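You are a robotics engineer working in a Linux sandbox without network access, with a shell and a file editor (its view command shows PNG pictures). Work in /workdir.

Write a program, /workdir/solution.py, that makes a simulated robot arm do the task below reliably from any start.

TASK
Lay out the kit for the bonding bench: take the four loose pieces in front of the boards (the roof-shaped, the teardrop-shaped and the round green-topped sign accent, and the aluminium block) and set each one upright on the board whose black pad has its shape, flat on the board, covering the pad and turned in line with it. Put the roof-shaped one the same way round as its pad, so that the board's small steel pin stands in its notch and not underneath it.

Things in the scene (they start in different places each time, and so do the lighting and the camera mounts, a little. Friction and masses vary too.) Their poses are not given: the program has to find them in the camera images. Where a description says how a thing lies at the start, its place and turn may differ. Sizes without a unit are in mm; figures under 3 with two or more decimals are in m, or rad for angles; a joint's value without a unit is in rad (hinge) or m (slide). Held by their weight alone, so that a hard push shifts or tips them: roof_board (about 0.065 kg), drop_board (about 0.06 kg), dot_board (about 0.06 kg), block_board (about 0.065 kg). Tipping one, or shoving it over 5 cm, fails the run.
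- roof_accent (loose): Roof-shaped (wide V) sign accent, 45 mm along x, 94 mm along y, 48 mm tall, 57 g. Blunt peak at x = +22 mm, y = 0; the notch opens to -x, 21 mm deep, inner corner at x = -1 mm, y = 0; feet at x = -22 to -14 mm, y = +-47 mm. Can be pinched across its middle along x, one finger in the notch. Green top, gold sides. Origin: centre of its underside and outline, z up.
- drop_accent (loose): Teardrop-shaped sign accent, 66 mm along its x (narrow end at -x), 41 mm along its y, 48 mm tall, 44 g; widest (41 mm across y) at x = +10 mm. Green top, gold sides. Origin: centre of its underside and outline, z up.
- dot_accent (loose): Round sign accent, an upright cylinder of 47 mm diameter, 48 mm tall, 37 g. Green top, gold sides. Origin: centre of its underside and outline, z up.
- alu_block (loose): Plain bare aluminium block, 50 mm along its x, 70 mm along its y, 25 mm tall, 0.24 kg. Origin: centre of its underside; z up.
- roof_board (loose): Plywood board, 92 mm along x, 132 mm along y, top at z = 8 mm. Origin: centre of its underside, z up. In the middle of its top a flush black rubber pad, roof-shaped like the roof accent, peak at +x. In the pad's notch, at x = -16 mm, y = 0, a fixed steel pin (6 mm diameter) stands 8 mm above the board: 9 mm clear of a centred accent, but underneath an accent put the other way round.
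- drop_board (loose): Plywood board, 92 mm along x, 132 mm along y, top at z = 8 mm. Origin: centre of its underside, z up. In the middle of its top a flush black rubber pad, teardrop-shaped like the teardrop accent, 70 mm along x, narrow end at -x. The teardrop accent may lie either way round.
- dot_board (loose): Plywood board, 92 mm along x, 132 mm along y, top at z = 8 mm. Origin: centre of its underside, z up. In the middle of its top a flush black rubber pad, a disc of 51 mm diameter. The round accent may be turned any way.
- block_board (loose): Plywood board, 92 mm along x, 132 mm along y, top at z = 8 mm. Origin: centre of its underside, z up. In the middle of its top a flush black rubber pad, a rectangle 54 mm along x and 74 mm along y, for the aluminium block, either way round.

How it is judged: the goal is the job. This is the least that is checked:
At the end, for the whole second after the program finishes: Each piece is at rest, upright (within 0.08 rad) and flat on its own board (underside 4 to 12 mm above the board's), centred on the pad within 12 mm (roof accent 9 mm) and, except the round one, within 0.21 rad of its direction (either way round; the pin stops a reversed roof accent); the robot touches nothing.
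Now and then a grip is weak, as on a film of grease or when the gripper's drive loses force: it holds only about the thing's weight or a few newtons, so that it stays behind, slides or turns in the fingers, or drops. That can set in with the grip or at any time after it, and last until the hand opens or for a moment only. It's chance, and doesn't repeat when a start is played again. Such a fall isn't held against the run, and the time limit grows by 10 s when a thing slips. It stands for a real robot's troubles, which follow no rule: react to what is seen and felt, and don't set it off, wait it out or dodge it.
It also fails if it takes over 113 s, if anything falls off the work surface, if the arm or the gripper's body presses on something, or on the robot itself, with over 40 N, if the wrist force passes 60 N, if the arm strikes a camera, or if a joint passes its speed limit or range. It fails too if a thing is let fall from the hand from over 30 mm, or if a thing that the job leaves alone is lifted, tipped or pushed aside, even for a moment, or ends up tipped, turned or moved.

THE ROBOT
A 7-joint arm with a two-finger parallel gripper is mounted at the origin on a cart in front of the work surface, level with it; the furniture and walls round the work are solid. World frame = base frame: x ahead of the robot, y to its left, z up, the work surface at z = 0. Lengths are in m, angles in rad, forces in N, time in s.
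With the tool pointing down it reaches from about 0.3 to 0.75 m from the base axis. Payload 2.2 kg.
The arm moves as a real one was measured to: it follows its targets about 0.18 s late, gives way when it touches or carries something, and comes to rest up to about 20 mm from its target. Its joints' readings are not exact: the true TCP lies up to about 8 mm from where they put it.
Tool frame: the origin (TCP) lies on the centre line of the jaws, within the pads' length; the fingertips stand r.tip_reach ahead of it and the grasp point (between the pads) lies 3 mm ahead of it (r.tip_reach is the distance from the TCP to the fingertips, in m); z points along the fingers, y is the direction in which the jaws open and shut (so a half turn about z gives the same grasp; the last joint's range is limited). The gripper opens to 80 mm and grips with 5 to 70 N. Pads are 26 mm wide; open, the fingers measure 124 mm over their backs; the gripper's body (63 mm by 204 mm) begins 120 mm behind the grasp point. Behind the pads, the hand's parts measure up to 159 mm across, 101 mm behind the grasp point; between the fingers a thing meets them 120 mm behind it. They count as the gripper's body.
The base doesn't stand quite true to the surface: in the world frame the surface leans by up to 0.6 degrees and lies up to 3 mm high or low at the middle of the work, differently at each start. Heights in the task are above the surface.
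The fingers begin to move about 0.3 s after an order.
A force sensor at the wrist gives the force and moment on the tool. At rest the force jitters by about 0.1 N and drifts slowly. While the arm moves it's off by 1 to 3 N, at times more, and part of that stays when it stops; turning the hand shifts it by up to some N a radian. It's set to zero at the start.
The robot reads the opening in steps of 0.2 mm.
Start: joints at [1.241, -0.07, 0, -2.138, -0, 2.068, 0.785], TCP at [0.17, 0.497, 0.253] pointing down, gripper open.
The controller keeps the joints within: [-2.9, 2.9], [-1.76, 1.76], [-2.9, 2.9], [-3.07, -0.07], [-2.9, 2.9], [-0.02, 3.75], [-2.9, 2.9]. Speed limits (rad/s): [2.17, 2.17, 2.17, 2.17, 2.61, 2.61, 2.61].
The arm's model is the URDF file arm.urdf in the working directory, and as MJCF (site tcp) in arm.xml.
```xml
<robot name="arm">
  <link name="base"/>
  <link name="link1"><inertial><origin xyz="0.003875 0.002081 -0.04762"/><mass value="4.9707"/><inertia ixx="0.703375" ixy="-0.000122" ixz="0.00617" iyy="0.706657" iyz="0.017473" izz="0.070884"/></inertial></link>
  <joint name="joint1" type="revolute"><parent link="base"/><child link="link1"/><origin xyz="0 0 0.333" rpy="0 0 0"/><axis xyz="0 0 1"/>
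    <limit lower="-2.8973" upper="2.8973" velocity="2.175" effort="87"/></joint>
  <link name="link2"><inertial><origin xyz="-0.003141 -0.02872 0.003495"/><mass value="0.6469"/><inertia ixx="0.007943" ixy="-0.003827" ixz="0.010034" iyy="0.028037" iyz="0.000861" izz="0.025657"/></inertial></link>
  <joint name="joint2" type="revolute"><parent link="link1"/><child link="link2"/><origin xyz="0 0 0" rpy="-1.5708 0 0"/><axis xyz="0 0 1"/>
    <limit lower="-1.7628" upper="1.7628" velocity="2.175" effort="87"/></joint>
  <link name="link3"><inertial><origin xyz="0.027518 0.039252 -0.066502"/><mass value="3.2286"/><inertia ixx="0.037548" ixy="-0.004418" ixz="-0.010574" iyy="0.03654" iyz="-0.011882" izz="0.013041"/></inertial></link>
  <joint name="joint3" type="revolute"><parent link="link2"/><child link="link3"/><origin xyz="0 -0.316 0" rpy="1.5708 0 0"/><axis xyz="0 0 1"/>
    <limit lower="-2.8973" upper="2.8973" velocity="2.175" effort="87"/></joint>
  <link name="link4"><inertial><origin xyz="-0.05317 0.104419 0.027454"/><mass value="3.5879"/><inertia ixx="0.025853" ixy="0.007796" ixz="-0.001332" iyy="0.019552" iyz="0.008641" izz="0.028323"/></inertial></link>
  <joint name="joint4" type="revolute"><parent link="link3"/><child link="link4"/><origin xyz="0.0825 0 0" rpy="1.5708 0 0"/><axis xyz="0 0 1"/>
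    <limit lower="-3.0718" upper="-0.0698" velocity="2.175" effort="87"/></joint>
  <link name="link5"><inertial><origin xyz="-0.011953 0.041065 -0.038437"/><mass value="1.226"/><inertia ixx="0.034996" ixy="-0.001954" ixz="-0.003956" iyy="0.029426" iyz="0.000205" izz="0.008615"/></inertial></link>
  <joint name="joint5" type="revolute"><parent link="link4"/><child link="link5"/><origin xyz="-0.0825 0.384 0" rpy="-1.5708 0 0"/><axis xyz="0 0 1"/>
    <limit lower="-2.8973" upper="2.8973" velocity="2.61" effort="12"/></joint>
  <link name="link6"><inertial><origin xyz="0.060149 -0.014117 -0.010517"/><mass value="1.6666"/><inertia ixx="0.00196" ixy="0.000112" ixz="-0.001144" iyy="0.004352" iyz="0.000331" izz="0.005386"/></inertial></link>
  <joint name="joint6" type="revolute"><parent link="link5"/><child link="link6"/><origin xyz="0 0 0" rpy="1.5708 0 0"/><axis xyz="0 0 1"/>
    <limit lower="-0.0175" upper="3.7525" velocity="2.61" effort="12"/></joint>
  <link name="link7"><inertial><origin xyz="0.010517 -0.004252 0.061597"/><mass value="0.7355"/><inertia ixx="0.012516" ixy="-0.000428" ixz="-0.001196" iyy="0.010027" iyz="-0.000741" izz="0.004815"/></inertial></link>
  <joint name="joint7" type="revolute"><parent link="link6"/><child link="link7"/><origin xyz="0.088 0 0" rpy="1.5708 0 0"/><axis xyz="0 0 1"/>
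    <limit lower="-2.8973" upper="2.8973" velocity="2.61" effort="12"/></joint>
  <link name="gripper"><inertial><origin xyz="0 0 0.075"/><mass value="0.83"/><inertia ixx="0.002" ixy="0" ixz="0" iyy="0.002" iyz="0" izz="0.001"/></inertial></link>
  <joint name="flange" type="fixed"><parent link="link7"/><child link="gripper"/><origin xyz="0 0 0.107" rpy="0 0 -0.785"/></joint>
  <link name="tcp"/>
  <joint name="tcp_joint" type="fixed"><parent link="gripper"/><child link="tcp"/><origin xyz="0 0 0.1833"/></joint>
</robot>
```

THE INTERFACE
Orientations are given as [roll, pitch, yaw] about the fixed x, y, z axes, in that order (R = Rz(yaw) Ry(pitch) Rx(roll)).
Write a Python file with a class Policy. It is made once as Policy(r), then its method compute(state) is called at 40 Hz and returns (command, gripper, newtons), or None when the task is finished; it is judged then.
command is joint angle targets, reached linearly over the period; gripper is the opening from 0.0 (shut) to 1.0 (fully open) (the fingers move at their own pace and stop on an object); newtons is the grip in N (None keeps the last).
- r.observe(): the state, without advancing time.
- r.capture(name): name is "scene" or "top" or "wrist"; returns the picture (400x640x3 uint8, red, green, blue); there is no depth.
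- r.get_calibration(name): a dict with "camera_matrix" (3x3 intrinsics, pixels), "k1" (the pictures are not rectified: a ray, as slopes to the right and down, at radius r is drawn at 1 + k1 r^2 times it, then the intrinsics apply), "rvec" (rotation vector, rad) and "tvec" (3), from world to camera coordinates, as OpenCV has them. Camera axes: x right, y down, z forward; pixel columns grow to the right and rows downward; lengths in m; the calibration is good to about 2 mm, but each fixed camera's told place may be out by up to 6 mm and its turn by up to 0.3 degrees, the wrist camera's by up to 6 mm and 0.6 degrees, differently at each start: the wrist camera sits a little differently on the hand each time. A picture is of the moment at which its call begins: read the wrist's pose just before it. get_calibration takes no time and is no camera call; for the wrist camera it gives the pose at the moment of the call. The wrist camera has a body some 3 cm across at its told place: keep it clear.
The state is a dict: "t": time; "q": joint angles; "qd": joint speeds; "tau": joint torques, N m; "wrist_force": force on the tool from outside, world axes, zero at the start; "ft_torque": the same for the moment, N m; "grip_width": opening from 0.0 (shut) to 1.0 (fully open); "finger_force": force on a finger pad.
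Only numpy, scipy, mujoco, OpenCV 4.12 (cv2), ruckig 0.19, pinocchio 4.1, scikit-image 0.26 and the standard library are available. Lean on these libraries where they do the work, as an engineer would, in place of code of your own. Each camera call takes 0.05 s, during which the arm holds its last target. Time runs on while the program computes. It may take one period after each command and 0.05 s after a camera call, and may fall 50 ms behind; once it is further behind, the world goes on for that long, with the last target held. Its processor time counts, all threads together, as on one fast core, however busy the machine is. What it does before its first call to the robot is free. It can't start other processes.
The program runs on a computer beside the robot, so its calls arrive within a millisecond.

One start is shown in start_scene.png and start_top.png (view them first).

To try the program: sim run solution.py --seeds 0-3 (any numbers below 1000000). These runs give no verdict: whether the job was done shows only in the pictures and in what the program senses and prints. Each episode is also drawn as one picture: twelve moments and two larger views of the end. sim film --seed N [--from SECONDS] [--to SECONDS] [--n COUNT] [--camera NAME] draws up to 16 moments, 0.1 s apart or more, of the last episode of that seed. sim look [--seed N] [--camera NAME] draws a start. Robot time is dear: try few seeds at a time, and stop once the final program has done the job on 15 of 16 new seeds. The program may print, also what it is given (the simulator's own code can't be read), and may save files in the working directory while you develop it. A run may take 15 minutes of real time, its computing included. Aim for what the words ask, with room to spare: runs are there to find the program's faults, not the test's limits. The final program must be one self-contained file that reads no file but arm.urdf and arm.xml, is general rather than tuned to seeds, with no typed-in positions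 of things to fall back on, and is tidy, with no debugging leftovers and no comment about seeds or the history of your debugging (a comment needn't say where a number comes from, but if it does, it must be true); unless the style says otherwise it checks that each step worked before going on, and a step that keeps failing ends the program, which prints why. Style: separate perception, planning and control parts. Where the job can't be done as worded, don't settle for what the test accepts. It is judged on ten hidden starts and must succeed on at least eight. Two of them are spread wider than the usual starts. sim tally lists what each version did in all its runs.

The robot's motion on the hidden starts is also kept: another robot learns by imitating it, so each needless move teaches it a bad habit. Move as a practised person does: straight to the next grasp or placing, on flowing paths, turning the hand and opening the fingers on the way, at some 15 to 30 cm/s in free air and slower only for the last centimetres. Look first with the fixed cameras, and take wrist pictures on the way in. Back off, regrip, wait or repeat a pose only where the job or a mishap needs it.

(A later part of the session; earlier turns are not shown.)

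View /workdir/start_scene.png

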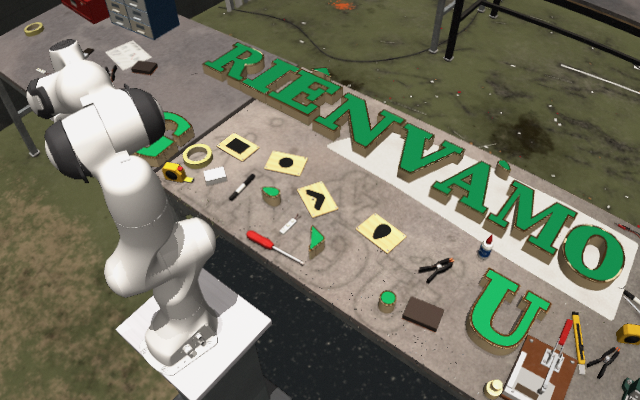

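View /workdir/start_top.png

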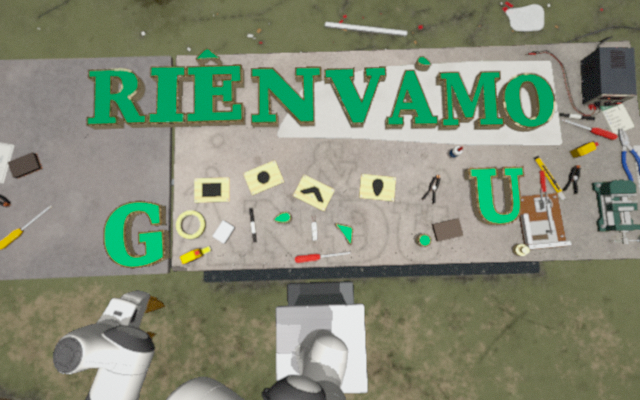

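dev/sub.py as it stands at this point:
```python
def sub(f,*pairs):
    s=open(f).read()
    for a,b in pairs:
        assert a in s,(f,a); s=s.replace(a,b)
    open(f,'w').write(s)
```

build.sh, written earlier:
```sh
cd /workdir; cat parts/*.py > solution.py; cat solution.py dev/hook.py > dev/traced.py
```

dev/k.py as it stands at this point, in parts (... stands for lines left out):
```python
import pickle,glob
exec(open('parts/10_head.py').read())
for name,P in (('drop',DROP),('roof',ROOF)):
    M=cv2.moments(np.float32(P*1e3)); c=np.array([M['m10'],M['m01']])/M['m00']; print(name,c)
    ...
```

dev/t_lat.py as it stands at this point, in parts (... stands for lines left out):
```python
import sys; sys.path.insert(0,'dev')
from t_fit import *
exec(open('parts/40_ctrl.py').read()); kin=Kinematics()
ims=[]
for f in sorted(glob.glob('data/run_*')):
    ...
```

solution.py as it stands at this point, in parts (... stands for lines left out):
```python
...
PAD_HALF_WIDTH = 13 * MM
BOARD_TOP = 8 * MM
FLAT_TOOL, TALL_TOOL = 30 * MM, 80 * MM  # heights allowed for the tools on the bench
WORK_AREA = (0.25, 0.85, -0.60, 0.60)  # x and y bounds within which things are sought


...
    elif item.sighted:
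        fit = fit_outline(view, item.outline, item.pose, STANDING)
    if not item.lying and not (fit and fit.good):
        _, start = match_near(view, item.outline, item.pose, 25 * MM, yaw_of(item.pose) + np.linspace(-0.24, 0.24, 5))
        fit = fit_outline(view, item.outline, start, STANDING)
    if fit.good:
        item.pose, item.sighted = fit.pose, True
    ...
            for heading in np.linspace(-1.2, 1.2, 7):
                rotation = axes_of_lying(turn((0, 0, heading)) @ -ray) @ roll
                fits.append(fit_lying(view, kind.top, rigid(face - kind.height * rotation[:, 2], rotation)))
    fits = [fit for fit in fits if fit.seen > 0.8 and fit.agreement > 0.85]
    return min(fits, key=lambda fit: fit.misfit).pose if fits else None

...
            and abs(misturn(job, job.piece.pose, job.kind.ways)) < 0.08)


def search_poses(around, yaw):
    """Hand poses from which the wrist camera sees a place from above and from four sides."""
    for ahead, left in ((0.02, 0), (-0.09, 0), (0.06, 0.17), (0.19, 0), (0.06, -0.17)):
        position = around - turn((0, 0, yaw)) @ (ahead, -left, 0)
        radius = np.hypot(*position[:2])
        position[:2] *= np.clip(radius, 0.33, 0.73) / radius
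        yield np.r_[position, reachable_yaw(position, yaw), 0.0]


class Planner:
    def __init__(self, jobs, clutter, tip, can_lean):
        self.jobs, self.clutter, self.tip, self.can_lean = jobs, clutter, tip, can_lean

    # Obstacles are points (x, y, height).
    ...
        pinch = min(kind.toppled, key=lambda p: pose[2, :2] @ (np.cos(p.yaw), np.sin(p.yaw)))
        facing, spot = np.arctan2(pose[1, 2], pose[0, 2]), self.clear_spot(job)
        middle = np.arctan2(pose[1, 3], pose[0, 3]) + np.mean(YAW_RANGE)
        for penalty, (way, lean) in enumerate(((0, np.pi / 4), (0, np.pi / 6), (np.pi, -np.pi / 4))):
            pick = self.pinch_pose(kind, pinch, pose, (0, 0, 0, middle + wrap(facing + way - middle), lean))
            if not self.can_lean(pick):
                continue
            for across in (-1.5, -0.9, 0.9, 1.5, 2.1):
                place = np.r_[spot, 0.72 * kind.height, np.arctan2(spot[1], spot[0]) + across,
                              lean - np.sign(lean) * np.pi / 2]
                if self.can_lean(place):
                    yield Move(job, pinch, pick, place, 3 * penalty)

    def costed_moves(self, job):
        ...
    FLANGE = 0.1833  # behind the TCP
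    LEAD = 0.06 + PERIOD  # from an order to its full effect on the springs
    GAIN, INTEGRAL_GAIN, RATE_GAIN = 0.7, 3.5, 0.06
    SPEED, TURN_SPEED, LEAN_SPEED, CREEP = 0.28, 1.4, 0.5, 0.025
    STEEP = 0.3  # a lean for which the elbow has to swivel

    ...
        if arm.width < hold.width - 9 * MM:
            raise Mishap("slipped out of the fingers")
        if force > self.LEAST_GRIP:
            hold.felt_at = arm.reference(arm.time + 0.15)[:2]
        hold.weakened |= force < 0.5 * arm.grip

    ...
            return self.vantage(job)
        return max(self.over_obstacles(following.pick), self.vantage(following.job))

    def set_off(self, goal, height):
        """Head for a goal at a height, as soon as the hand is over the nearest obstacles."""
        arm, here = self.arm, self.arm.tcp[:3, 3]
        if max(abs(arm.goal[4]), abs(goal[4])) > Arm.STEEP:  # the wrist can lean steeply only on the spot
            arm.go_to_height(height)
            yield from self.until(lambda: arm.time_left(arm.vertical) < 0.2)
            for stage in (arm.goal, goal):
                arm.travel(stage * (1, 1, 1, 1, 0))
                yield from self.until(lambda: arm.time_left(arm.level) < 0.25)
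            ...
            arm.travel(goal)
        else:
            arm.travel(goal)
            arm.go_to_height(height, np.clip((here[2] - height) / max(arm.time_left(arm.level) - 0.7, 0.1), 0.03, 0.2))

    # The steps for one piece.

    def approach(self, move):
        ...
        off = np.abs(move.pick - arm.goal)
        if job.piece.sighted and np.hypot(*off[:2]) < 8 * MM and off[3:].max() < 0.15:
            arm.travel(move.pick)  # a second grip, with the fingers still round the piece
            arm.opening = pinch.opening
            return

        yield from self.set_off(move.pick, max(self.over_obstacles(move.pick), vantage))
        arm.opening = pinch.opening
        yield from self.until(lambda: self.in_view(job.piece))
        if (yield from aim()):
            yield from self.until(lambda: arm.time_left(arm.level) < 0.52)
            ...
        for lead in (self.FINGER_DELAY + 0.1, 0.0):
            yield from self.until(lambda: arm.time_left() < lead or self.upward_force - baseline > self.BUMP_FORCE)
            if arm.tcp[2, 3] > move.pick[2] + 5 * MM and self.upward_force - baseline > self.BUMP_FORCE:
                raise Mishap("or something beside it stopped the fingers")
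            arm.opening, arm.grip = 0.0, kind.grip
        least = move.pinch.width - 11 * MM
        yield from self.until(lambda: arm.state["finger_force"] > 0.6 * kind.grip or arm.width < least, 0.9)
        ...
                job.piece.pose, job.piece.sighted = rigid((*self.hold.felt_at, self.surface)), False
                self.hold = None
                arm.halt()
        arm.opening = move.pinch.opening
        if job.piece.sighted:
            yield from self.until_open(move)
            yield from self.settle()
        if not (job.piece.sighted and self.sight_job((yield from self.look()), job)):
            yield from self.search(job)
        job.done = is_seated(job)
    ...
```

```bash
cd /workdir; python3 - <<'E'
import sys; sys.path.insert(0,'dev'); from sub import sub
s=open('parts/30_plan.py').read()
a=s.index('def search_poses('); b=s.index('class Planner')
s=s[:a]+'''def search_poses(around, yaw):
    """Hand poses from which the wrist camera sees a place clear of the fingers: from above, then four sides."""
    quarter = np.pi / 2 * np.sign(np.arctan2(around[1], around[0]) + np.mean(YAW_RANGE) - yaw)
    for turned, ahead, aside in ((0, 0.04, 0), (0, 0.09, 0.18), (quarter, 0.09, 0.18),
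                                 (0, 0.09, -0.18), (quarter, 0.09, -0.18)):
        position = around - turn((0, 0, yaw + turned)) @ (ahead, aside, 0)
        radius = np.hypot(*position[:2])
        position[:2] *= np.clip(radius, 0.31, 0.73) / radius
        yield np.r_[position, reachable_yaw(position, yaw + turned), 0.0]


'''+s[b:]
open('parts/30_plan.py','w').write(s)
sub('parts/30_plan.py',("        for penalty, (way, lean) in enumerate(((0, np.pi / 4), (0, np.pi / 6), (np.pi, -np.pi / 4))):",
"        for rank, (way, lean) in enumerate(np.radians([(0, 45), (0, 30), (0, 15), (180, -45)])):"),
('''                place = np.r_[spot, 0.72 * kind.height, np.arctan2(spot[1], spot[0]) + across,
                              lean - np.sign(lean) * np.pi / 2]
''','''                back = max(lean - np.sign(lean) * np.pi / 2, -np.pi / 3)  # it rocks upright from 15 degrees
                place = np.r_[spot, 0.72 * kind.height, np.arctan2(spot[1], spot[0]) + across, back]
'''),("3 * penalty)","3 * rank)"))
sub('parts/25_surv.py',("fit.seen > 0.8 and fit.agreement > 0.85","fit.seen > 0.65 and fit.agreement > 0.85"),
("        _, start = match_near(view, item.outline, item.pose, 25 * MM, yaw_of(item.pose) + np.linspace(-0.24, 0.24, 5))\n",
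"        yaws = yaw_of(item.pose) + np.array([0, -0.12, 0.12, -0.24, 0.24, np.pi, np.pi - 0.12, np.pi + 0.12])\n        _, start = match_near(view, item.outline, item.pose, 25 * MM, yaws)\n"))
sub('parts/10_head.py',("(0.25, 0.85, -0.60, 0.60)","(0.22, 0.90, -0.64, 0.64)"))
sub('parts/40_ctrl.py',("0.28, 1.4, 0.5","0.28, 1.35, 0.5"))
sub('parts/50_task.py',("arm.time + 0.15)[:2]","arm.time + 0.22)[:2]"),
('''    def set_off(self, goal, height):
        """Head for a goal at a height, as soon as the hand is over the nearest obstacles."""
        arm, here = self.arm, self.arm.tcp[:3, 3]
        if max(abs(arm.goal[4]), abs(goal[4])) > Arm.STEEP:  # the wrist can lean steeply only on the spot
            arm.go_to_height(height)
            yield from self.until(lambda: arm.time_left(arm.vertical) < 0.2)
''','''    def set_off(self, goal, height, opening=0.0):
        """Head for a goal at a height, as soon as the hand is over the nearest obstacles."""
        arm, here = self.arm, self.arm.tcp[:3, 3]
        if max(abs(arm.goal[4]), abs(goal[4])) > Arm.STEEP:  # the wrist can lean steeply only on the spot
            arm.go_to_height(height)
            yield from self.until(lambda: arm.time_left(arm.vertical) < 0.2)
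            arm.opening = opening
'''),
("0.03, 0.2))\n","0.03, 0.2))\n        arm.opening = opening\n"),
("vantage))\n        arm.opening = pinch.opening\n","vantage), pinch.opening)\n"),
('''                raise Mishap("or something beside it stopped the fingers")
''','''                arm.opening = move.pinch.opening
                arm.go_to_height(arm.tcp[2, 3] + 20 * MM, acceleration=2.0)
                yield from self.settle()
                raise Mishap("or something beside it stopped the fingers")
'''))
E
sh dev/build.sh; python3 dev/t_lie.py > /tmp/o; grep none /tmp/o; grep -c pick /tmp/o; grep pick /tmp/o | sed 's/.*speed/speed/' | sort | tail -3; cat solution.py
```

```text
roof  none r 0.43 rel heading -2.72
teard none r 0.52 rel heading -2.56
round none r 0.56 rel heading -2.62
teard none r 0.50 rel heading -3.01
roof  none r 0.57 rel heading -2.93
teard none r 0.57 rel heading -2.68
round none r 0.67 rel heading 0.17
teard none r 0.62 rel heading -2.69
round none r 0.46 rel heading 3.12
66
speed 0.62 [0.3  0.61 0.47] 0.03s cpu, T 15.0
speed 0.65 [0.49 0.83 0.51] 0.06s cpu, T 14.9
speed 0.67 [0.46 0.75 0.47] 0.03s cpu, T 14.3
"""Lay four loose pieces on the boards whose pads have their shapes.

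Perception  finds outlines in the top picture and refines them in wrist pictures.
Planning    chooses the order, the grasps and the carrying heights.
Control     streams jerk-limited moves through a model of the compliant arm.
Policy      picks, carries, places and checks each piece, and recovers from slips.

Units are m, rad, N and s.  Poses of things are 4x4 matrices.  A hand pose is
(x, y, z, yaw, pitch) of the TCP; at pitch 0 the fingers point straight down.
"""
from collections import deque
from dataclasses import dataclass, replace
from functools import cache
from itertools import combinations, product

import cv2
import mujoco
import numpy as np
import ruckig
from scipy.spatial import KDTree
from scipy.spatial.transform import Rotation
from skimage.morphology import remove_small_objects

cv2.setNumThreads(1)

MM = 1e-3
PERIOD = 0.025
CAPTURE_TIME = 0.05
MAX_OPENING = 80 * MM
PAD_HALF_WIDTH = 13 * MM
BOARD_TOP = 8 * MM
FLAT_TOOL, TALL_TOOL = 30 * MM, 80 * MM  # heights allowed for the tools on the bench
WORK_AREA = (0.22, 0.90, -0.64, 0.64)  # x and y bounds within which things are sought


class Failure(Exception):
    """The job cannot go on."""


# ------------------------------------------------------------------ geometry

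def rigid(position=(0, 0, 0), rotation=np.eye(3)):
    pose = np.eye(4)
    pose[:3, :3], pose[:3, 3] = rotation, position
    return pose


def turn(vector):
    return cv2.Rodrigues(np.asarray(vector, float))[0]


def upright(position, yaw):
    return rigid(position, turn((0, 0, yaw)))


def hand_frame(hand):
    return rigid(hand[:3], turn((0, 0, hand[3])) @ turn((0, hand[4], 0)) @ np.diag([1., -1., -1.]))


def apply(pose, points):
    return points @ pose[:3, :3].T + pose[:3, 3]


def yaw_of(pose):
    return np.arctan2(pose[1, 0], pose[0, 0])


def tilt_of(pose):
    return np.arccos(np.clip(pose[2, 2], -1, 1))


def wrap(angle, period=2 * np.pi):
    return (angle + period / 2) % period - period / 2


def mirrored(half):
    """Counter-clockwise polygon from its y >= 0 half, given in mm from +x to -x."""
    half = np.array(half, float)
    return np.vstack([half, (half[half[:, 1] > 0] * (1, -1))[::-1]]) * MM


def rectangle(along_x, along_y):
    return mirrored([(along_x / 2, along_y / 2), (-along_x / 2, along_y / 2)])


def disc(diameter):
    angles = np.linspace(0, 2 * np.pi, 48, endpoint=False)
    return np.c_[np.cos(angles), np.sin(angles)] * diameter / 2 * MM


def at_height(polygon, z):
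    return np.c_[polygon, np.full(len(polygon), z)]


# -------------------------------------------------------------------- models

@dataclass(frozen=True)
class Cue:
    """A mix of log red, green and blue that falls by `step` or more across an edge."""
    mix: tuple
    step: float
    either_way: bool = False  # a shadow can reverse the edge
    by_mix: bool = False  # place the edge by the mix alone, since a stronger one runs beside it


GREEN = Cue((-1, 1, 0), 0.25, by_mix=True)
RUBBER = Cue((-0.5, -0.5, 0), 0.25)
WOOD = Cue((0.75, 0.75, -1), 0.10)
METAL = Cue((0, 0, 1), 0.08, either_way=True)
FINGER = Cue((1.5, -1, -0.5), 0.15)


class Outline:
    """Points on a thing's edges, each with its tangent, outward normal and cue.

    The `foot` is a lower edge, seen only where the side above it faces the camera.
    """

    def __init__(self, *parts, foot=None):
        self.cues = [cue for *_, cue in parts]
        parts = parts + (foot,) if foot else parts
        points, tangents, normals, cues = zip(*parts)
        self.points, self.tangents, self.normals = map(np.vstack, (points, tangents, normals))
        self.part = np.repeat(np.arange(len(parts)), [len(p) for p in points])
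        self.mix = np.array([cue.mix for cue in cues], np.float32)[self.part]
        self.step = np.array([cue.step for cue in cues])[self.part]
        self.either_way = np.array([cue.either_way for cue in cues])[self.part]
        self.by_mix = np.array([cue.by_mix for cue in cues])[self.part]
        self.on_top = self.part < len(self.cues)
        self.centre = np.array([0, 0, self.points[self.on_top, 2].mean()])


def rim(polygon, z, cue, spacing=3 * MM):
    """Outline part that runs round a level polygon."""
    sides = np.roll(polygon, -1, 0) - polygon
    lengths = np.linalg.norm(sides, axis=1)
    ends = np.cumsum(lengths)
    count = int(ends[-1] / spacing)
    along = (np.arange(count) + 0.5) * ends[-1] / count
    i = np.searchsorted(ends, along)
    tangents = sides[i] / lengths[i, None]
    points = polygon[i] + tangents * (along - ends[i] + lengths[i])[:, None]
    return at_height(points, z), at_height(tangents, 0), at_height(tangents[:, ::-1] * (1, -1), 0), cue


@dataclass(frozen=True)
class Pinch:
    """A way to hold a piece, in the piece's frame."""
    centre: tuple  # midway between the pads
    yaw: float  # of the hand
    width: float
    gap: float = 11 * MM  # between the piece and each finger on the way down
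    penalty: float = 0.0  # for being less sure than the best way, in seconds

    @property
    def opening(self):
        return min(self.width + 2 * self.gap, MAX_OPENING)


@dataclass(frozen=True, eq=False)
class Kind:
    """What is known beforehand about a piece and its board."""
    name: str
    footprint: np.ndarray
    height: float
    top: Outline
    board: Outline
    symmetry: int  # number of turns in which it looks the same; 0 for round
    ways: int  # number of turns in which it may lie on its pad; 0 for any
    pinches: tuple
    toppled: tuple  # a pinch for each side that it can lie on; its yaw points to that side
    tip_height: float  # of the fingertips above its underside when it is held
    grip: float


BOARD = rectangle(92, 132)
BOARD_FACE = rectangle(91.3, 131.3)
BLOCK = rectangle(50, 70)
ROOF = mirrored([(22.5, 6.5), (-14, 47), (-20, 47), (-22.5, 31), (-1, 0)])
ROOF_FACE = mirrored([(19, 5), (-16.3, 43.2), (-17.9, 42.5), (-19, 33), (-17, 29)])
ROOF_PAD = mirrored([(24.4, 7.5), (-14, 49.5), (-21.5, 49), (-24.4, 31.5), (-3, 0)])
DROP_FACE = mirrored([(30.2, 0), (28.5, 7.6), (23.5, 13.6), (16.5, 16.6), (10, 17.4), (2.9, 16.9),
                      (-8, 13.9), (-19, 8.8), (-27.6, 3.4), (-30, 0)])
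DROP_PAD = mirrored([(35, 0), (33.5, 9), (28.4, 16.4), (20.7, 20.7), (12.8, 22.1), (3.7, 21.3),
                     (-10, 17.3), (-23.7, 11.1), (-33.5, 4.1), (-35, 0)])
DROP = DROP_PAD * (66 / 70, 41 / 44.2)


def board_with(pad):
    return Outline(rim(BOARD_FACE, BOARD_TOP, WOOD, 5 * MM), rim(pad, BOARD_TOP, RUBBER),
                   foot=rim(BOARD, 0, WOOD, 8 * MM))


def also_snug(*pinches):
    """The pinches, and each again with the fingers less wide apart, for tight places."""
    return pinches + tuple(replace(p, gap=p.gap - 5 * MM, penalty=p.penalty + 1) for p in pinches)


def on_either_side(x, y, down, width):
    return tuple(Pinch((x * MM, side * y * MM), side * down, width * MM) for side in (1, -1))


def accent(name, footprint, face, pad, symmetry, ways, pinches, toppled):
    return Kind(name, footprint, 48 * MM, Outline(rim(face, 48 * MM, GREEN, 2 * MM)), board_with(pad),
                symmetry, ways, also_snug(*pinches), toppled, 18 * MM, 25.0)


KINDS = (
    accent("roof accent", ROOF, ROOF_FACE, ROOF_PAD, 1, 1,
           [Pinch((6 * MM, 0), np.pi / 2, 32 * MM, 12 * MM)], on_either_side(-14.3, -30.3, 0.73, 21)),
    accent("teardrop accent", DROP, DROP_FACE, DROP_PAD, 1, 2,
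           [Pinch((7 * MM, 0), 0, 41 * MM)], on_either_side(3, -10.7, 1.82, 64.5)),
    accent("round accent", disc(47), disc(39.4), disc(51), 0, 0,
           [Pinch((0, 0), yaw, 47 * MM) for yaw in np.arange(8) * np.pi / 8], (Pinch((-6 * MM, 0), 0, 47 * MM),)),
    Kind("aluminium block", BLOCK, 25 * MM,
         Outline(rim(BLOCK, 25 * MM, METAL), foot=rim(BLOCK, 0, METAL)),
         board_with(rectangle(54, 74)), 2, 2,
         also_snug(*(Pinch((0, y * MM), np.pi / 2, 50 * MM, penalty=abs(y) / 6) for y in (0, -12, 12)))
         + (Pinch((0, 0), 0, 70 * MM, 5 * MM, 4.0),), (), 7 * MM, 40.0),
)


def finger_thickness(behind_tip):
    return np.interp(behind_tip / MM, (0, 7.5, 19.7, 33.7, 45.6, 71, 105, 135),
                     (0, 4.6, 10.7, 18, 23.5, 31.3, 38, 39.5)) * MM


@dataclass(eq=False)
class Item:
    """A piece or a board, and where it is believed to be."""
    outline: Outline
    pose: np.ndarray
    sighted: bool = False  # the wrist camera has seen it there

    @property
    def position(self):
        return self.pose[:3, 3]

    @property
    def lying(self):
        return tilt_of(self.pose) > 1.0


@dataclass(eq=False)
class Job:
    """One piece to be put on its board."""
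    kind: Kind
    piece: Item
    board: Item
    done: bool = False
    tries: int = 0


# ---------------------------------------------------------------- perception

def log_colour(rgb):
    return np.log(rgb + np.float32(6))


class View:
    """A picture, the pose of its camera, and a mask of what hides the scene in it."""

    def __init__(self, image, calibration, camera=None):
        self.image = image.astype(np.float32)
        self.matrix, self.k1 = calibration["camera_matrix"], calibration["k1"]
        self.camera = told_pose(calibration) if camera is None else camera
        self.hidden = np.zeros(image.shape[:2], np.uint8)

    def project(self, points):
        local = (points - self.camera[:3, 3]) @ self.camera[:3, :3]
        slopes = np.clip(local[..., :2] / np.maximum(local[..., 2:], 0.01), -1.6, 1.6)
        slopes = slopes * (1 + self.k1 * (slopes ** 2).sum(-1, keepdims=True))
        return slopes * self.matrix.diagonal()[:2] + self.matrix[:2, 2]

    def sample(self, pixels):
        return cv2.remap(self.image, pixels.astype(np.float32), None, cv2.INTER_LINEAR)

    def shows(self, pixels):
        u, v = np.moveaxis(np.rint(pixels).astype(int), -1, 0)
        rows, columns = self.hidden.shape
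        inside = (u >= 3) & (u < columns - 3) & (v >= 3) & (v < rows - 3)
        return inside & (self.hidden[v.clip(0, rows - 1), u.clip(0, columns - 1)] == 0)

    def share_shown(self, item):
        return self.shows(self.project(apply(item.pose, item.outline.points))).mean()

    def hide(self, points, margin=3):
        """Mask the convex hull of some points."""
        hull = cv2.convexHull(np.rint(self.project(points)).astype(np.int32))
        cv2.fillConvexPoly(self.hidden, hull, 1)
        cv2.polylines(self.hidden, [hull], True, 1, 2 * margin)


def told_pose(calibration):
    return np.linalg.inv(rigid(np.ravel(calibration["tvec"]), turn(calibration["rvec"])))


def prism(kind, pose):
    return apply(pose, np.vstack([at_height(kind.footprint, 0), at_height(kind.footprint, kind.height)]))


class Overhead:
    """A picture redrawn from above on a level plane; rows run along x, columns along y."""

    def __init__(self, view, area, z, cell):
        self.origin, self.z, self.cell = np.array(area[::2]), z, cell
        x, y = np.meshgrid(np.arange(*area[:2], self.cell), np.arange(*area[2:], self.cell), indexing="ij")
        pixels = view.project(np.dstack([x, y, np.full_like(x, z)]))
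        self.colour = log_colour(view.sample(pixels))
        self.shown = view.shows(pixels)
        self._edges = {}

    def cells(self, points):
        return (points[..., :2] - self.origin) / self.cell

    def edges(self, cue):
        """Outward edge directions, of about unit length where the cue has an edge."""
        if cue not in self._edges:
            value = cv2.GaussianBlur(self.colour @ np.float32(cue.mix), (0, 0), 0.7)
            fall = -np.dstack(np.gradient(value))
            length = np.sqrt((fall ** 2).sum(-1, keepdims=True) + (cue.step / 2) ** 2)
            self._edges[cue] = np.float32(fall / length * self.shown[..., None])
        return self._edges[cue]

    def match(self, outline, yaws, count=1):
        """The best distinct (score, pose) matches of an outline; a perfect score is 1."""
        field = np.dstack([self.edges(cue) for cue in outline.cues])
        half = int(np.linalg.norm(outline.points[:, :2], axis=1).max() / self.cell) + 2
        points, normals, part = (values[outline.on_top] for values in (outline.points, outline.normals, outline.part))
        scores = []
        for yaw in yaws:
            rotation = turn((0, 0, yaw))
            i, j = (np.rint(points @ rotation.T / self.cell)[:, :2].astype(int) + half).T
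            template = np.zeros((2 * half + 1, 2 * half + 1, len(outline.cues), 2), np.float32)
            np.add.at(template, (i, j, part), (normals @ rotation.T)[:, :2] / len(i))
            scores.append(cv2.matchTemplate(field, template.reshape(*template.shape[:2], -1), cv2.TM_CCORR))
        best, which = np.max(scores, 0), np.argmax(scores, 0)
        matches = []
        for _ in range(count):
            i, j = np.unravel_index(best.argmax(), best.shape)
            x, y = self.origin + (np.array([i, j]) + half) * self.cell
            matches.append((best[i, j], upright((x, y, self.z - outline.centre[2]), yaws[which[i, j]])))
            cv2.circle(best, (int(j), int(i)), int(35 * MM / self.cell), -1, -1)
        return matches


def match_near(view, outline, pose, reach, yaws):
    """The best match of an outline within `reach` of a pose."""
    half = reach + np.linalg.norm(outline.points[:, :2], axis=1).max() + 8 * MM
    x, y, z = pose[:3, 3]
    plan = Overhead(view, (x - half, x + half, y - half, y + half), z + outline.centre[2], 2.5 * MM)
    return plan.match(outline, yaws)[0]


def edge_offsets(view, outline, pixels, normals, reach):
    """How far along each normal, in pixels, the picture has the edge, and whether it has one."""
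    pitch = 0.5
    along = np.arange(-reach - 2, reach + 2 + pitch, pitch)
    colours = view.sample(pixels[:, None] + along[None, :, None] * normals[:, None])
    value = np.einsum("nsc,nc->ns", log_colour(colours), outline.mix)
    contrast = (value[:, :-8] - value[:, 8:]) / outline.step[:, None]
    contrast[outline.either_way] = np.abs(contrast[outline.either_way])
    fall = colours[:, 2:-6] - colours[:, 6:-2]
    slope = np.where(outline.by_mix[:, None], np.einsum("nsc,nc->ns", fall, outline.mix),
                     np.linalg.norm(fall, axis=-1))
    along = along[4:-4]
    merit = np.sqrt(np.maximum(slope, 0)) * np.clip(contrast - 1, 0, 1) * np.exp(-(along / reach) ** 2)
    merit[:, 1:-1] *= (slope[:, 1:-1] >= slope[:, :-2]) & (slope[:, 1:-1] >= slope[:, 2:])
    rows, peak = np.arange(len(pixels)), merit[:, 1:-1].argmax(1) + 1
< truncated lines 383-1173 >
... have it."""
        boards = [job.board.position[2] for job in self.jobs if job.board.sighted]
        pieces = [job.piece.position[2] for job in self.jobs if job.piece.sighted]
        return np.median(boards or pieces or [0.0])

    @property
    def upward_force(self):
        return self.arm.state["wrist_force"][2]

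    def until(self, condition, timeout=8.0):
        """Let the motion run until a condition holds, feeling the grip meanwhile."""
        deadline = self.arm.time + timeout
        while not condition() and self.arm.time < deadline:
            yield
            if self.hold:
                self.feel_grip()

    def feel_grip(self):
        arm, hold = self.arm, self.hold
        force = arm.state["finger_force"]
        if arm.width < hold.width - 9 * MM:
            raise Mishap("slipped out of the fingers")
        if force > self.LEAST_GRIP:
            hold.felt_at = arm.reference(arm.time + 0.22)[:2]
        hold.weakened |= force < 0.5 * arm.grip

    def settle(self):
        yield from self.until(lambda: self.arm.time_left() < 0)

    def look(self):
        yield CAPTURE_TIME
        self.arm.sense(self.robot.observe())
        view = self.eye.capture(self.arm.tcp, self.arm.width, self.hold is None)
        self.arm.sense(self.robot.observe())
        return view

    def in_view(self, item):
        """Whether the goal is near and the wrist camera has a fair view of the item."""
        arm, hold = self.arm, self.hold
        if arm.distance_left > 0.16 or arm.time_left(arm.level) > 1.1:
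            return False
        screen = hold and prism(hold.job.kind, arm.tcp @ hold.pose)
        return (arm.time_left(arm.level) < 0.5
                or self.eye.would_see(item, arm.tcp, arm.width, screen) > (0.5 if hold else 0.75))

    def sight_job(self, view, job):
        """Update a standing piece and its board; say whether the piece was seen."""
        before, first = job.piece.position.copy(), not any(item.sighted for item in self.items)
        seen = sight(view, job.piece)
        if seen and first:  # the top camera's error is much the same for all that it found
            shift = (job.piece.position - before) * (1, 1, 0)
            self.planner.clutter += shift
            for item in self.items:
                if item is not job.piece:
                    item.pose = rigid(shift) @ item.pose
        view.hide(prism(job.kind, job.piece.pose))
        if seen:
            sight(view, job.board)
        return seen

    def watch_held(self, move):
        """Take a picture of the held piece and its board, and work out anew where to put it."""
        hold, job = self.hold, move.job
        view = yield from self.look()
        pose = sight_held(view, job.kind, hold.pose)
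        if pose is None:
            raise Mishap("is not in the fingers as it should be")
        hold.pose, hold.looked, hold.weakened = pose, self.arm.time, False
        view.hide(prism(job.kind, view.tcp @ pose))
        sight(view, job.board)
        if not move.righting:
            move.place = self.planner.place_pose(job, pose, move.place[3])

    # Heights.

    def over_obstacles(self, goal):
        """The least TCP height for going straight to a goal."""
        radius, depth, carried = self.HAND_RADIUS, self.tip, None
        if self.hold:
            radius, depth, carried = 0.065, self.hold.depth(self.arm.goal[4], goal[4]), self.hold.job
        return self.surface + depth + self.planner.tallest(self.arm.tcp[:3, 3], goal, radius, carried) + self.MARGIN

    def vantage(self, job):
        return prism(job.kind, job.piece.pose)[:, 2].max() + self.VIEW_HEIGHT + self.tip

    def leaving_height(self, job, following):
        if following is None:
            return self.vantage(job)
        return max(self.over_obstacles(following.pick), self.vantage(following.job))

    def set_off(self, goal, height, opening=0.0):
        """Head for a goal at a height, as soon as the hand is over the nearest obstacles."""
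        arm, here = self.arm, self.arm.tcp[:3, 3]
        if max(abs(arm.goal[4]), abs(goal[4])) > Arm.STEEP:  # the wrist can lean steeply only on the spot
            arm.go_to_height(height)
            yield from self.until(lambda: arm.time_left(arm.vertical) < 0.2)
            arm.opening = opening
            for stage in (arm.goal, goal):
                arm.travel(stage * (1, 1, 1, 1, 0))
                yield from self.until(lambda: arm.time_left(arm.level) < 0.25)
            arm.travel(goal)
        elif height > here[2]:
            arm.go_to_height(height)
            near = arm.goal + (goal - arm.goal) * min(1.0, 0.04 / max(np.linalg.norm(goal[:2] - here[:2]), 1e-6))
            clear = min(self.over_obstacles(near), height) - self.MARGIN - 6 * MM
            yield from self.until(lambda: arm.tcp[2, 3] > clear)
            arm.travel(goal)
        else:
            arm.travel(goal)
            arm.go_to_height(height, np.clip((here[2] - height) / max(arm.time_left(arm.level) - 0.7, 0.1), 0.03, 0.2))
        arm.opening = opening

    # The steps for one piece.

    def approach(self, move):
        """Bring the open fingers round the piece, correcting the aim from pictures on the way in."""
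        arm, job, pinch = self.arm, move.job, move.pinch
        vantage = self.vantage(job)

        def aim():
            seen = self.sight_job((yield from self.look()), job)
            move.pick = self.planner.pinch_pose(job.kind, pinch, job.piece.pose, move.pick)
            arm.travel(move.pick)
            return seen

        def descend():
            arm.go_to_height(move.pick[2], 0.18, 0.45)

        off = np.abs(move.pick - arm.goal)
        if job.piece.sighted and np.hypot(*off[:2]) < 8 * MM and off[3:].max() < 0.15:
            arm.travel(move.pick)  # a second grip, with the fingers still round the piece
            arm.opening = pinch.opening
            return

        yield from self.set_off(move.pick, max(self.over_obstacles(move.pick), vantage), pinch.opening)
        yield from self.until(lambda: self.in_view(job.piece))
        if (yield from aim()):
            yield from self.until(lambda: arm.time_left(arm.level) < 0.52)
            descend()
        else:
            arm.go_to_height(vantage)
        yield from self.until(lambda: arm.time_left(arm.level) < 0.25 and arm.tcp[2, 3] < vantage + 5 * MM)
        if not (yield from aim()):
            raise Mishap("is not where it was last seen")
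        if arm.distance_left > 0.7 * pinch.gap + 2 * MM:
            arm.go_to_height(vantage - self.VIEW_HEIGHT + 8 * MM, 0.18, 0.45)
            yield from self.until(lambda: arm.distance_left < 0.5 * pinch.gap, 1.5)

    def grip(self, move):
        arm, job, kind = self.arm, move.job, move.job.kind
        arm.go_to_height(move.pick[2], 0.18, 0.45)
        baseline = self.upward_force
        for lead in (self.FINGER_DELAY + 0.1, 0.0):
            yield from self.until(lambda: arm.time_left() < lead or self.upward_force - baseline > self.BUMP_FORCE)
            if arm.tcp[2, 3] > move.pick[2] + 5 * MM and self.upward_force - baseline > self.BUMP_FORCE:
                arm.opening = move.pinch.opening
                arm.go_to_height(arm.tcp[2, 3] + 20 * MM, acceleration=2.0)
                yield from self.settle()
                raise Mishap("or something beside it stopped the fingers")
            arm.opening, arm.grip = 0.0, kind.grip
        least = move.pinch.width - 11 * MM
        yield from self.until(lambda: arm.state["finger_force"] > 0.6 * kind.grip or arm.width < least, 0.9)
        if not least < arm.width < move.pinch.width + 5 * MM:
            raise Mishap("was not gripped as planned")
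        if arm.state["finger_force"] < 0.6 * kind.grip:
            raise Mishap("is gripped too weakly")
        self.hold = Hold(job, self.planner.pose_in_hand(move, arm.tcp), arm.width, arm.goal[:2])

    def lift(self, move):
        """Start upwards, and compare two pictures to see that the piece comes along."""
        arm, hold = self.arm, self.hold
        start = arm.tcp[2, 3]
        arm.go_to_height(max(self.over_obstacles(move.place), start + 30 * MM))
        yield from self.watch_held(move)
        hold.first_pose = hold.pose
        yield from self.until(lambda: arm.tcp[2, 3] > start + 14 * MM)
        yield from self.watch_held(move)
        if hold.slide > 5 * MM:
            raise Mishap("did not come up with the hand")

    def carry(self, move):
        """Cross to the board, keeping an eye on the piece."""
        arm, hold, job = self.arm, self.hold, move.job

        def picture_due():
            since = arm.time - hold.looked
            return since > 0.7 or (hold.weakened and since > 0.15)

        yield from self.set_off(move.place, max(self.over_obstacles(move.place), move.place[2] + 25 * MM))
        while True:
            yield from self.until(lambda: picture_due() or self.in_view(job.board))
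            arriving = self.in_view(job.board)
            yield from self.watch_held(move)
            if arriving:
                return arm.travel(move.place)
            if self.over_obstacles(move.place) > arm.goal[2] + 3 * MM:
                arm.go_to_height(self.over_obstacles(move.place))
            here, stop = arm.tcp[:3, 3], arm.reference(arm.time + 0.3)
            if hold.slide > 8 * MM and self.planner.tallest(here, stop, 0.07, job, least=0.0) == 0:
                raise Mishap("is sliding in the fingers")

    def place(self, move):
        arm, job = self.arm, move.job
        yield from self.until(lambda: arm.time_left(arm.level) < 0.45)
        if job.board.sighted:
            arm.lower_past(move.place[2] + 5 * MM)
        yield from self.until(lambda: arm.time_left(arm.level) < 0.25)
        yield from self.watch_held(move)
        if not job.board.sighted:
            raise Failure(f"the wrist camera does not show the board for the {job.kind.name}")
        arm.travel(move.place)
        if arm.time_left(arm.level) > 0.55:
            arm.go_to_height(move.place[2] + 18 * MM)
            yield from self.until(lambda: arm.time_left(arm.level) < 0.3)
        yield from self.touch_down(move.place[2])

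    def stand_up(self, move):
        yield from self.set_off(move.place, self.over_obstacles(move.place))
        yield from self.put_down(move)
        yield from self.until_open(move)

    def touch_down(self, expected):
        """Lower the held piece until it is felt to stand, or has had ample way to."""
        arm = self.arm
        baseline = self.upward_force

        def pressing():
            creeping = arm.time_left(arm.vertical) < 0.1
            return self.upward_force - baseline > (self.TOUCH_FORCE if creeping else self.BUMP_FORCE)

        def past():
            return arm.reference(arm.time)[2] < expected - 7 * MM

        while not past():
            arm.lower_past(expected + 5 * MM)
            yield from self.until(lambda: pressing() or past())
            if arm.tcp[2, 3] < expected + 8 * MM:
                break
            arm.go_to_height(arm.tcp[2, 3] - 4 * MM, acceleration=2.0)  # early: does the force last?
            yield from self.settle()
            if self.upward_force - baseline > self.TOUCH_FORCE:
                break
        arm.yielding = True
        arm.go_to_height(arm.tcp[2, 3] - 1 * MM, acceleration=2.0)

    def let_go(self, move):
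        pose = self.arm.tcp @ self.hold.pose
        move.job.piece.pose = upright(pose[:3, 3], yaw_of(pose)) if tilt_of(pose) < 0.6 else pose
        self.hold, self.arm.opening = None, move.pinch.opening
        yield

    def until_open(self, move):
        yield from self.until(lambda: self.arm.width > move.pinch.width + 3 * MM, 1.5)
        self.arm.yielding = False

    def release(self, move):
        """Let go, leave upwards and check the piece on the way; return the next move."""
        arm, job = self.arm, move.job
        yield from self.let_go(move)
        job.done = True
        following = self.plan()
        yield from self.until_open(move)
        arm.go_to_height(self.leaving_height(job, following))
        top = job.piece.position[2] + job.kind.height
        yield from self.until(lambda: arm.tcp[2, 3] - self.tip > top - 12 * MM)
        job.done = self.sight_job((yield from self.look()), job) and is_seated(job)
        if not job.done:
            raise Mishap("is not squarely on its pad")
        return following

    # After a mishap.

    def recover(self, move):
        """Get the piece to rest, free of the fingers, and find out where it is."""
        arm, job = self.arm, move.job
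        arm.halt()
        if self.hold:
            try:
                yield from self.put_down(move)
            except Mishap:
                job.piece.pose, job.piece.sighted = rigid((*self.hold.felt_at, self.surface)), False
                self.hold = None
                arm.halt()
        arm.opening = move.pinch.opening
        if job.piece.sighted:
            yield from self.until_open(move)
            yield from self.settle()
        if not (job.piece.sighted and self.sight_job((yield from self.look()), job)):
            yield from self.search(job)
        job.done = is_seated(job)

    def put_down(self, move):
        if self.arm.state["finger_force"] < self.LEAST_GRIP:
            raise Mishap("slipped out of the fingers")
        yield from self.settle()
        yield from self.touch_down(self.surface + self.hold.depth(self.arm.goal[4]))
        yield from self.let_go(move)

    def search(self, job):
        """Look for a lost piece from above, and from all sides in case it has toppled."""
        arm = self.arm
        around = np.array([*job.piece.position[:2], self.surface])
        arm.yielding = False
        arm.go_to_height(self.SEARCH_HEIGHT)
        yield from self.until(lambda: arm.tcp[2, 3] > self.SEARCH_HEIGHT - 0.07)
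        arm.opening = MAX_OPENING
        for hand in search_poses(around, arm.goal[3]):
            arm.travel(hand)
            yield from self.until(lambda: arm.time_left() < 0.05)
            view = yield from self.look()
            for other in self.jobs:
                if other is not job:
                    self.check_bystander(view, other, around)
            pose = find_standing(view, job.kind, around)
            if pose is None:
                pose = find_lying(view, job.kind, around)
            arm.sense(self.robot.observe())
            if pose is not None:
                job.piece.pose, job.piece.sighted = pose, True
                return
        raise Failure(f"the {job.kind.name} is lost, or lies in a way that the fingers cannot take it")

    def check_bystander(self, view, job, around):
        """See whether a falling piece has moved another one, and mask that one in the view."""
        if np.linalg.norm(job.piece.position - around) < 0.15 and self.sight_job(view, job) and job.done:
            job.done = is_seated(job, 7 * MM)
        view.hide(prism(job.kind, job.piece.pose))
```

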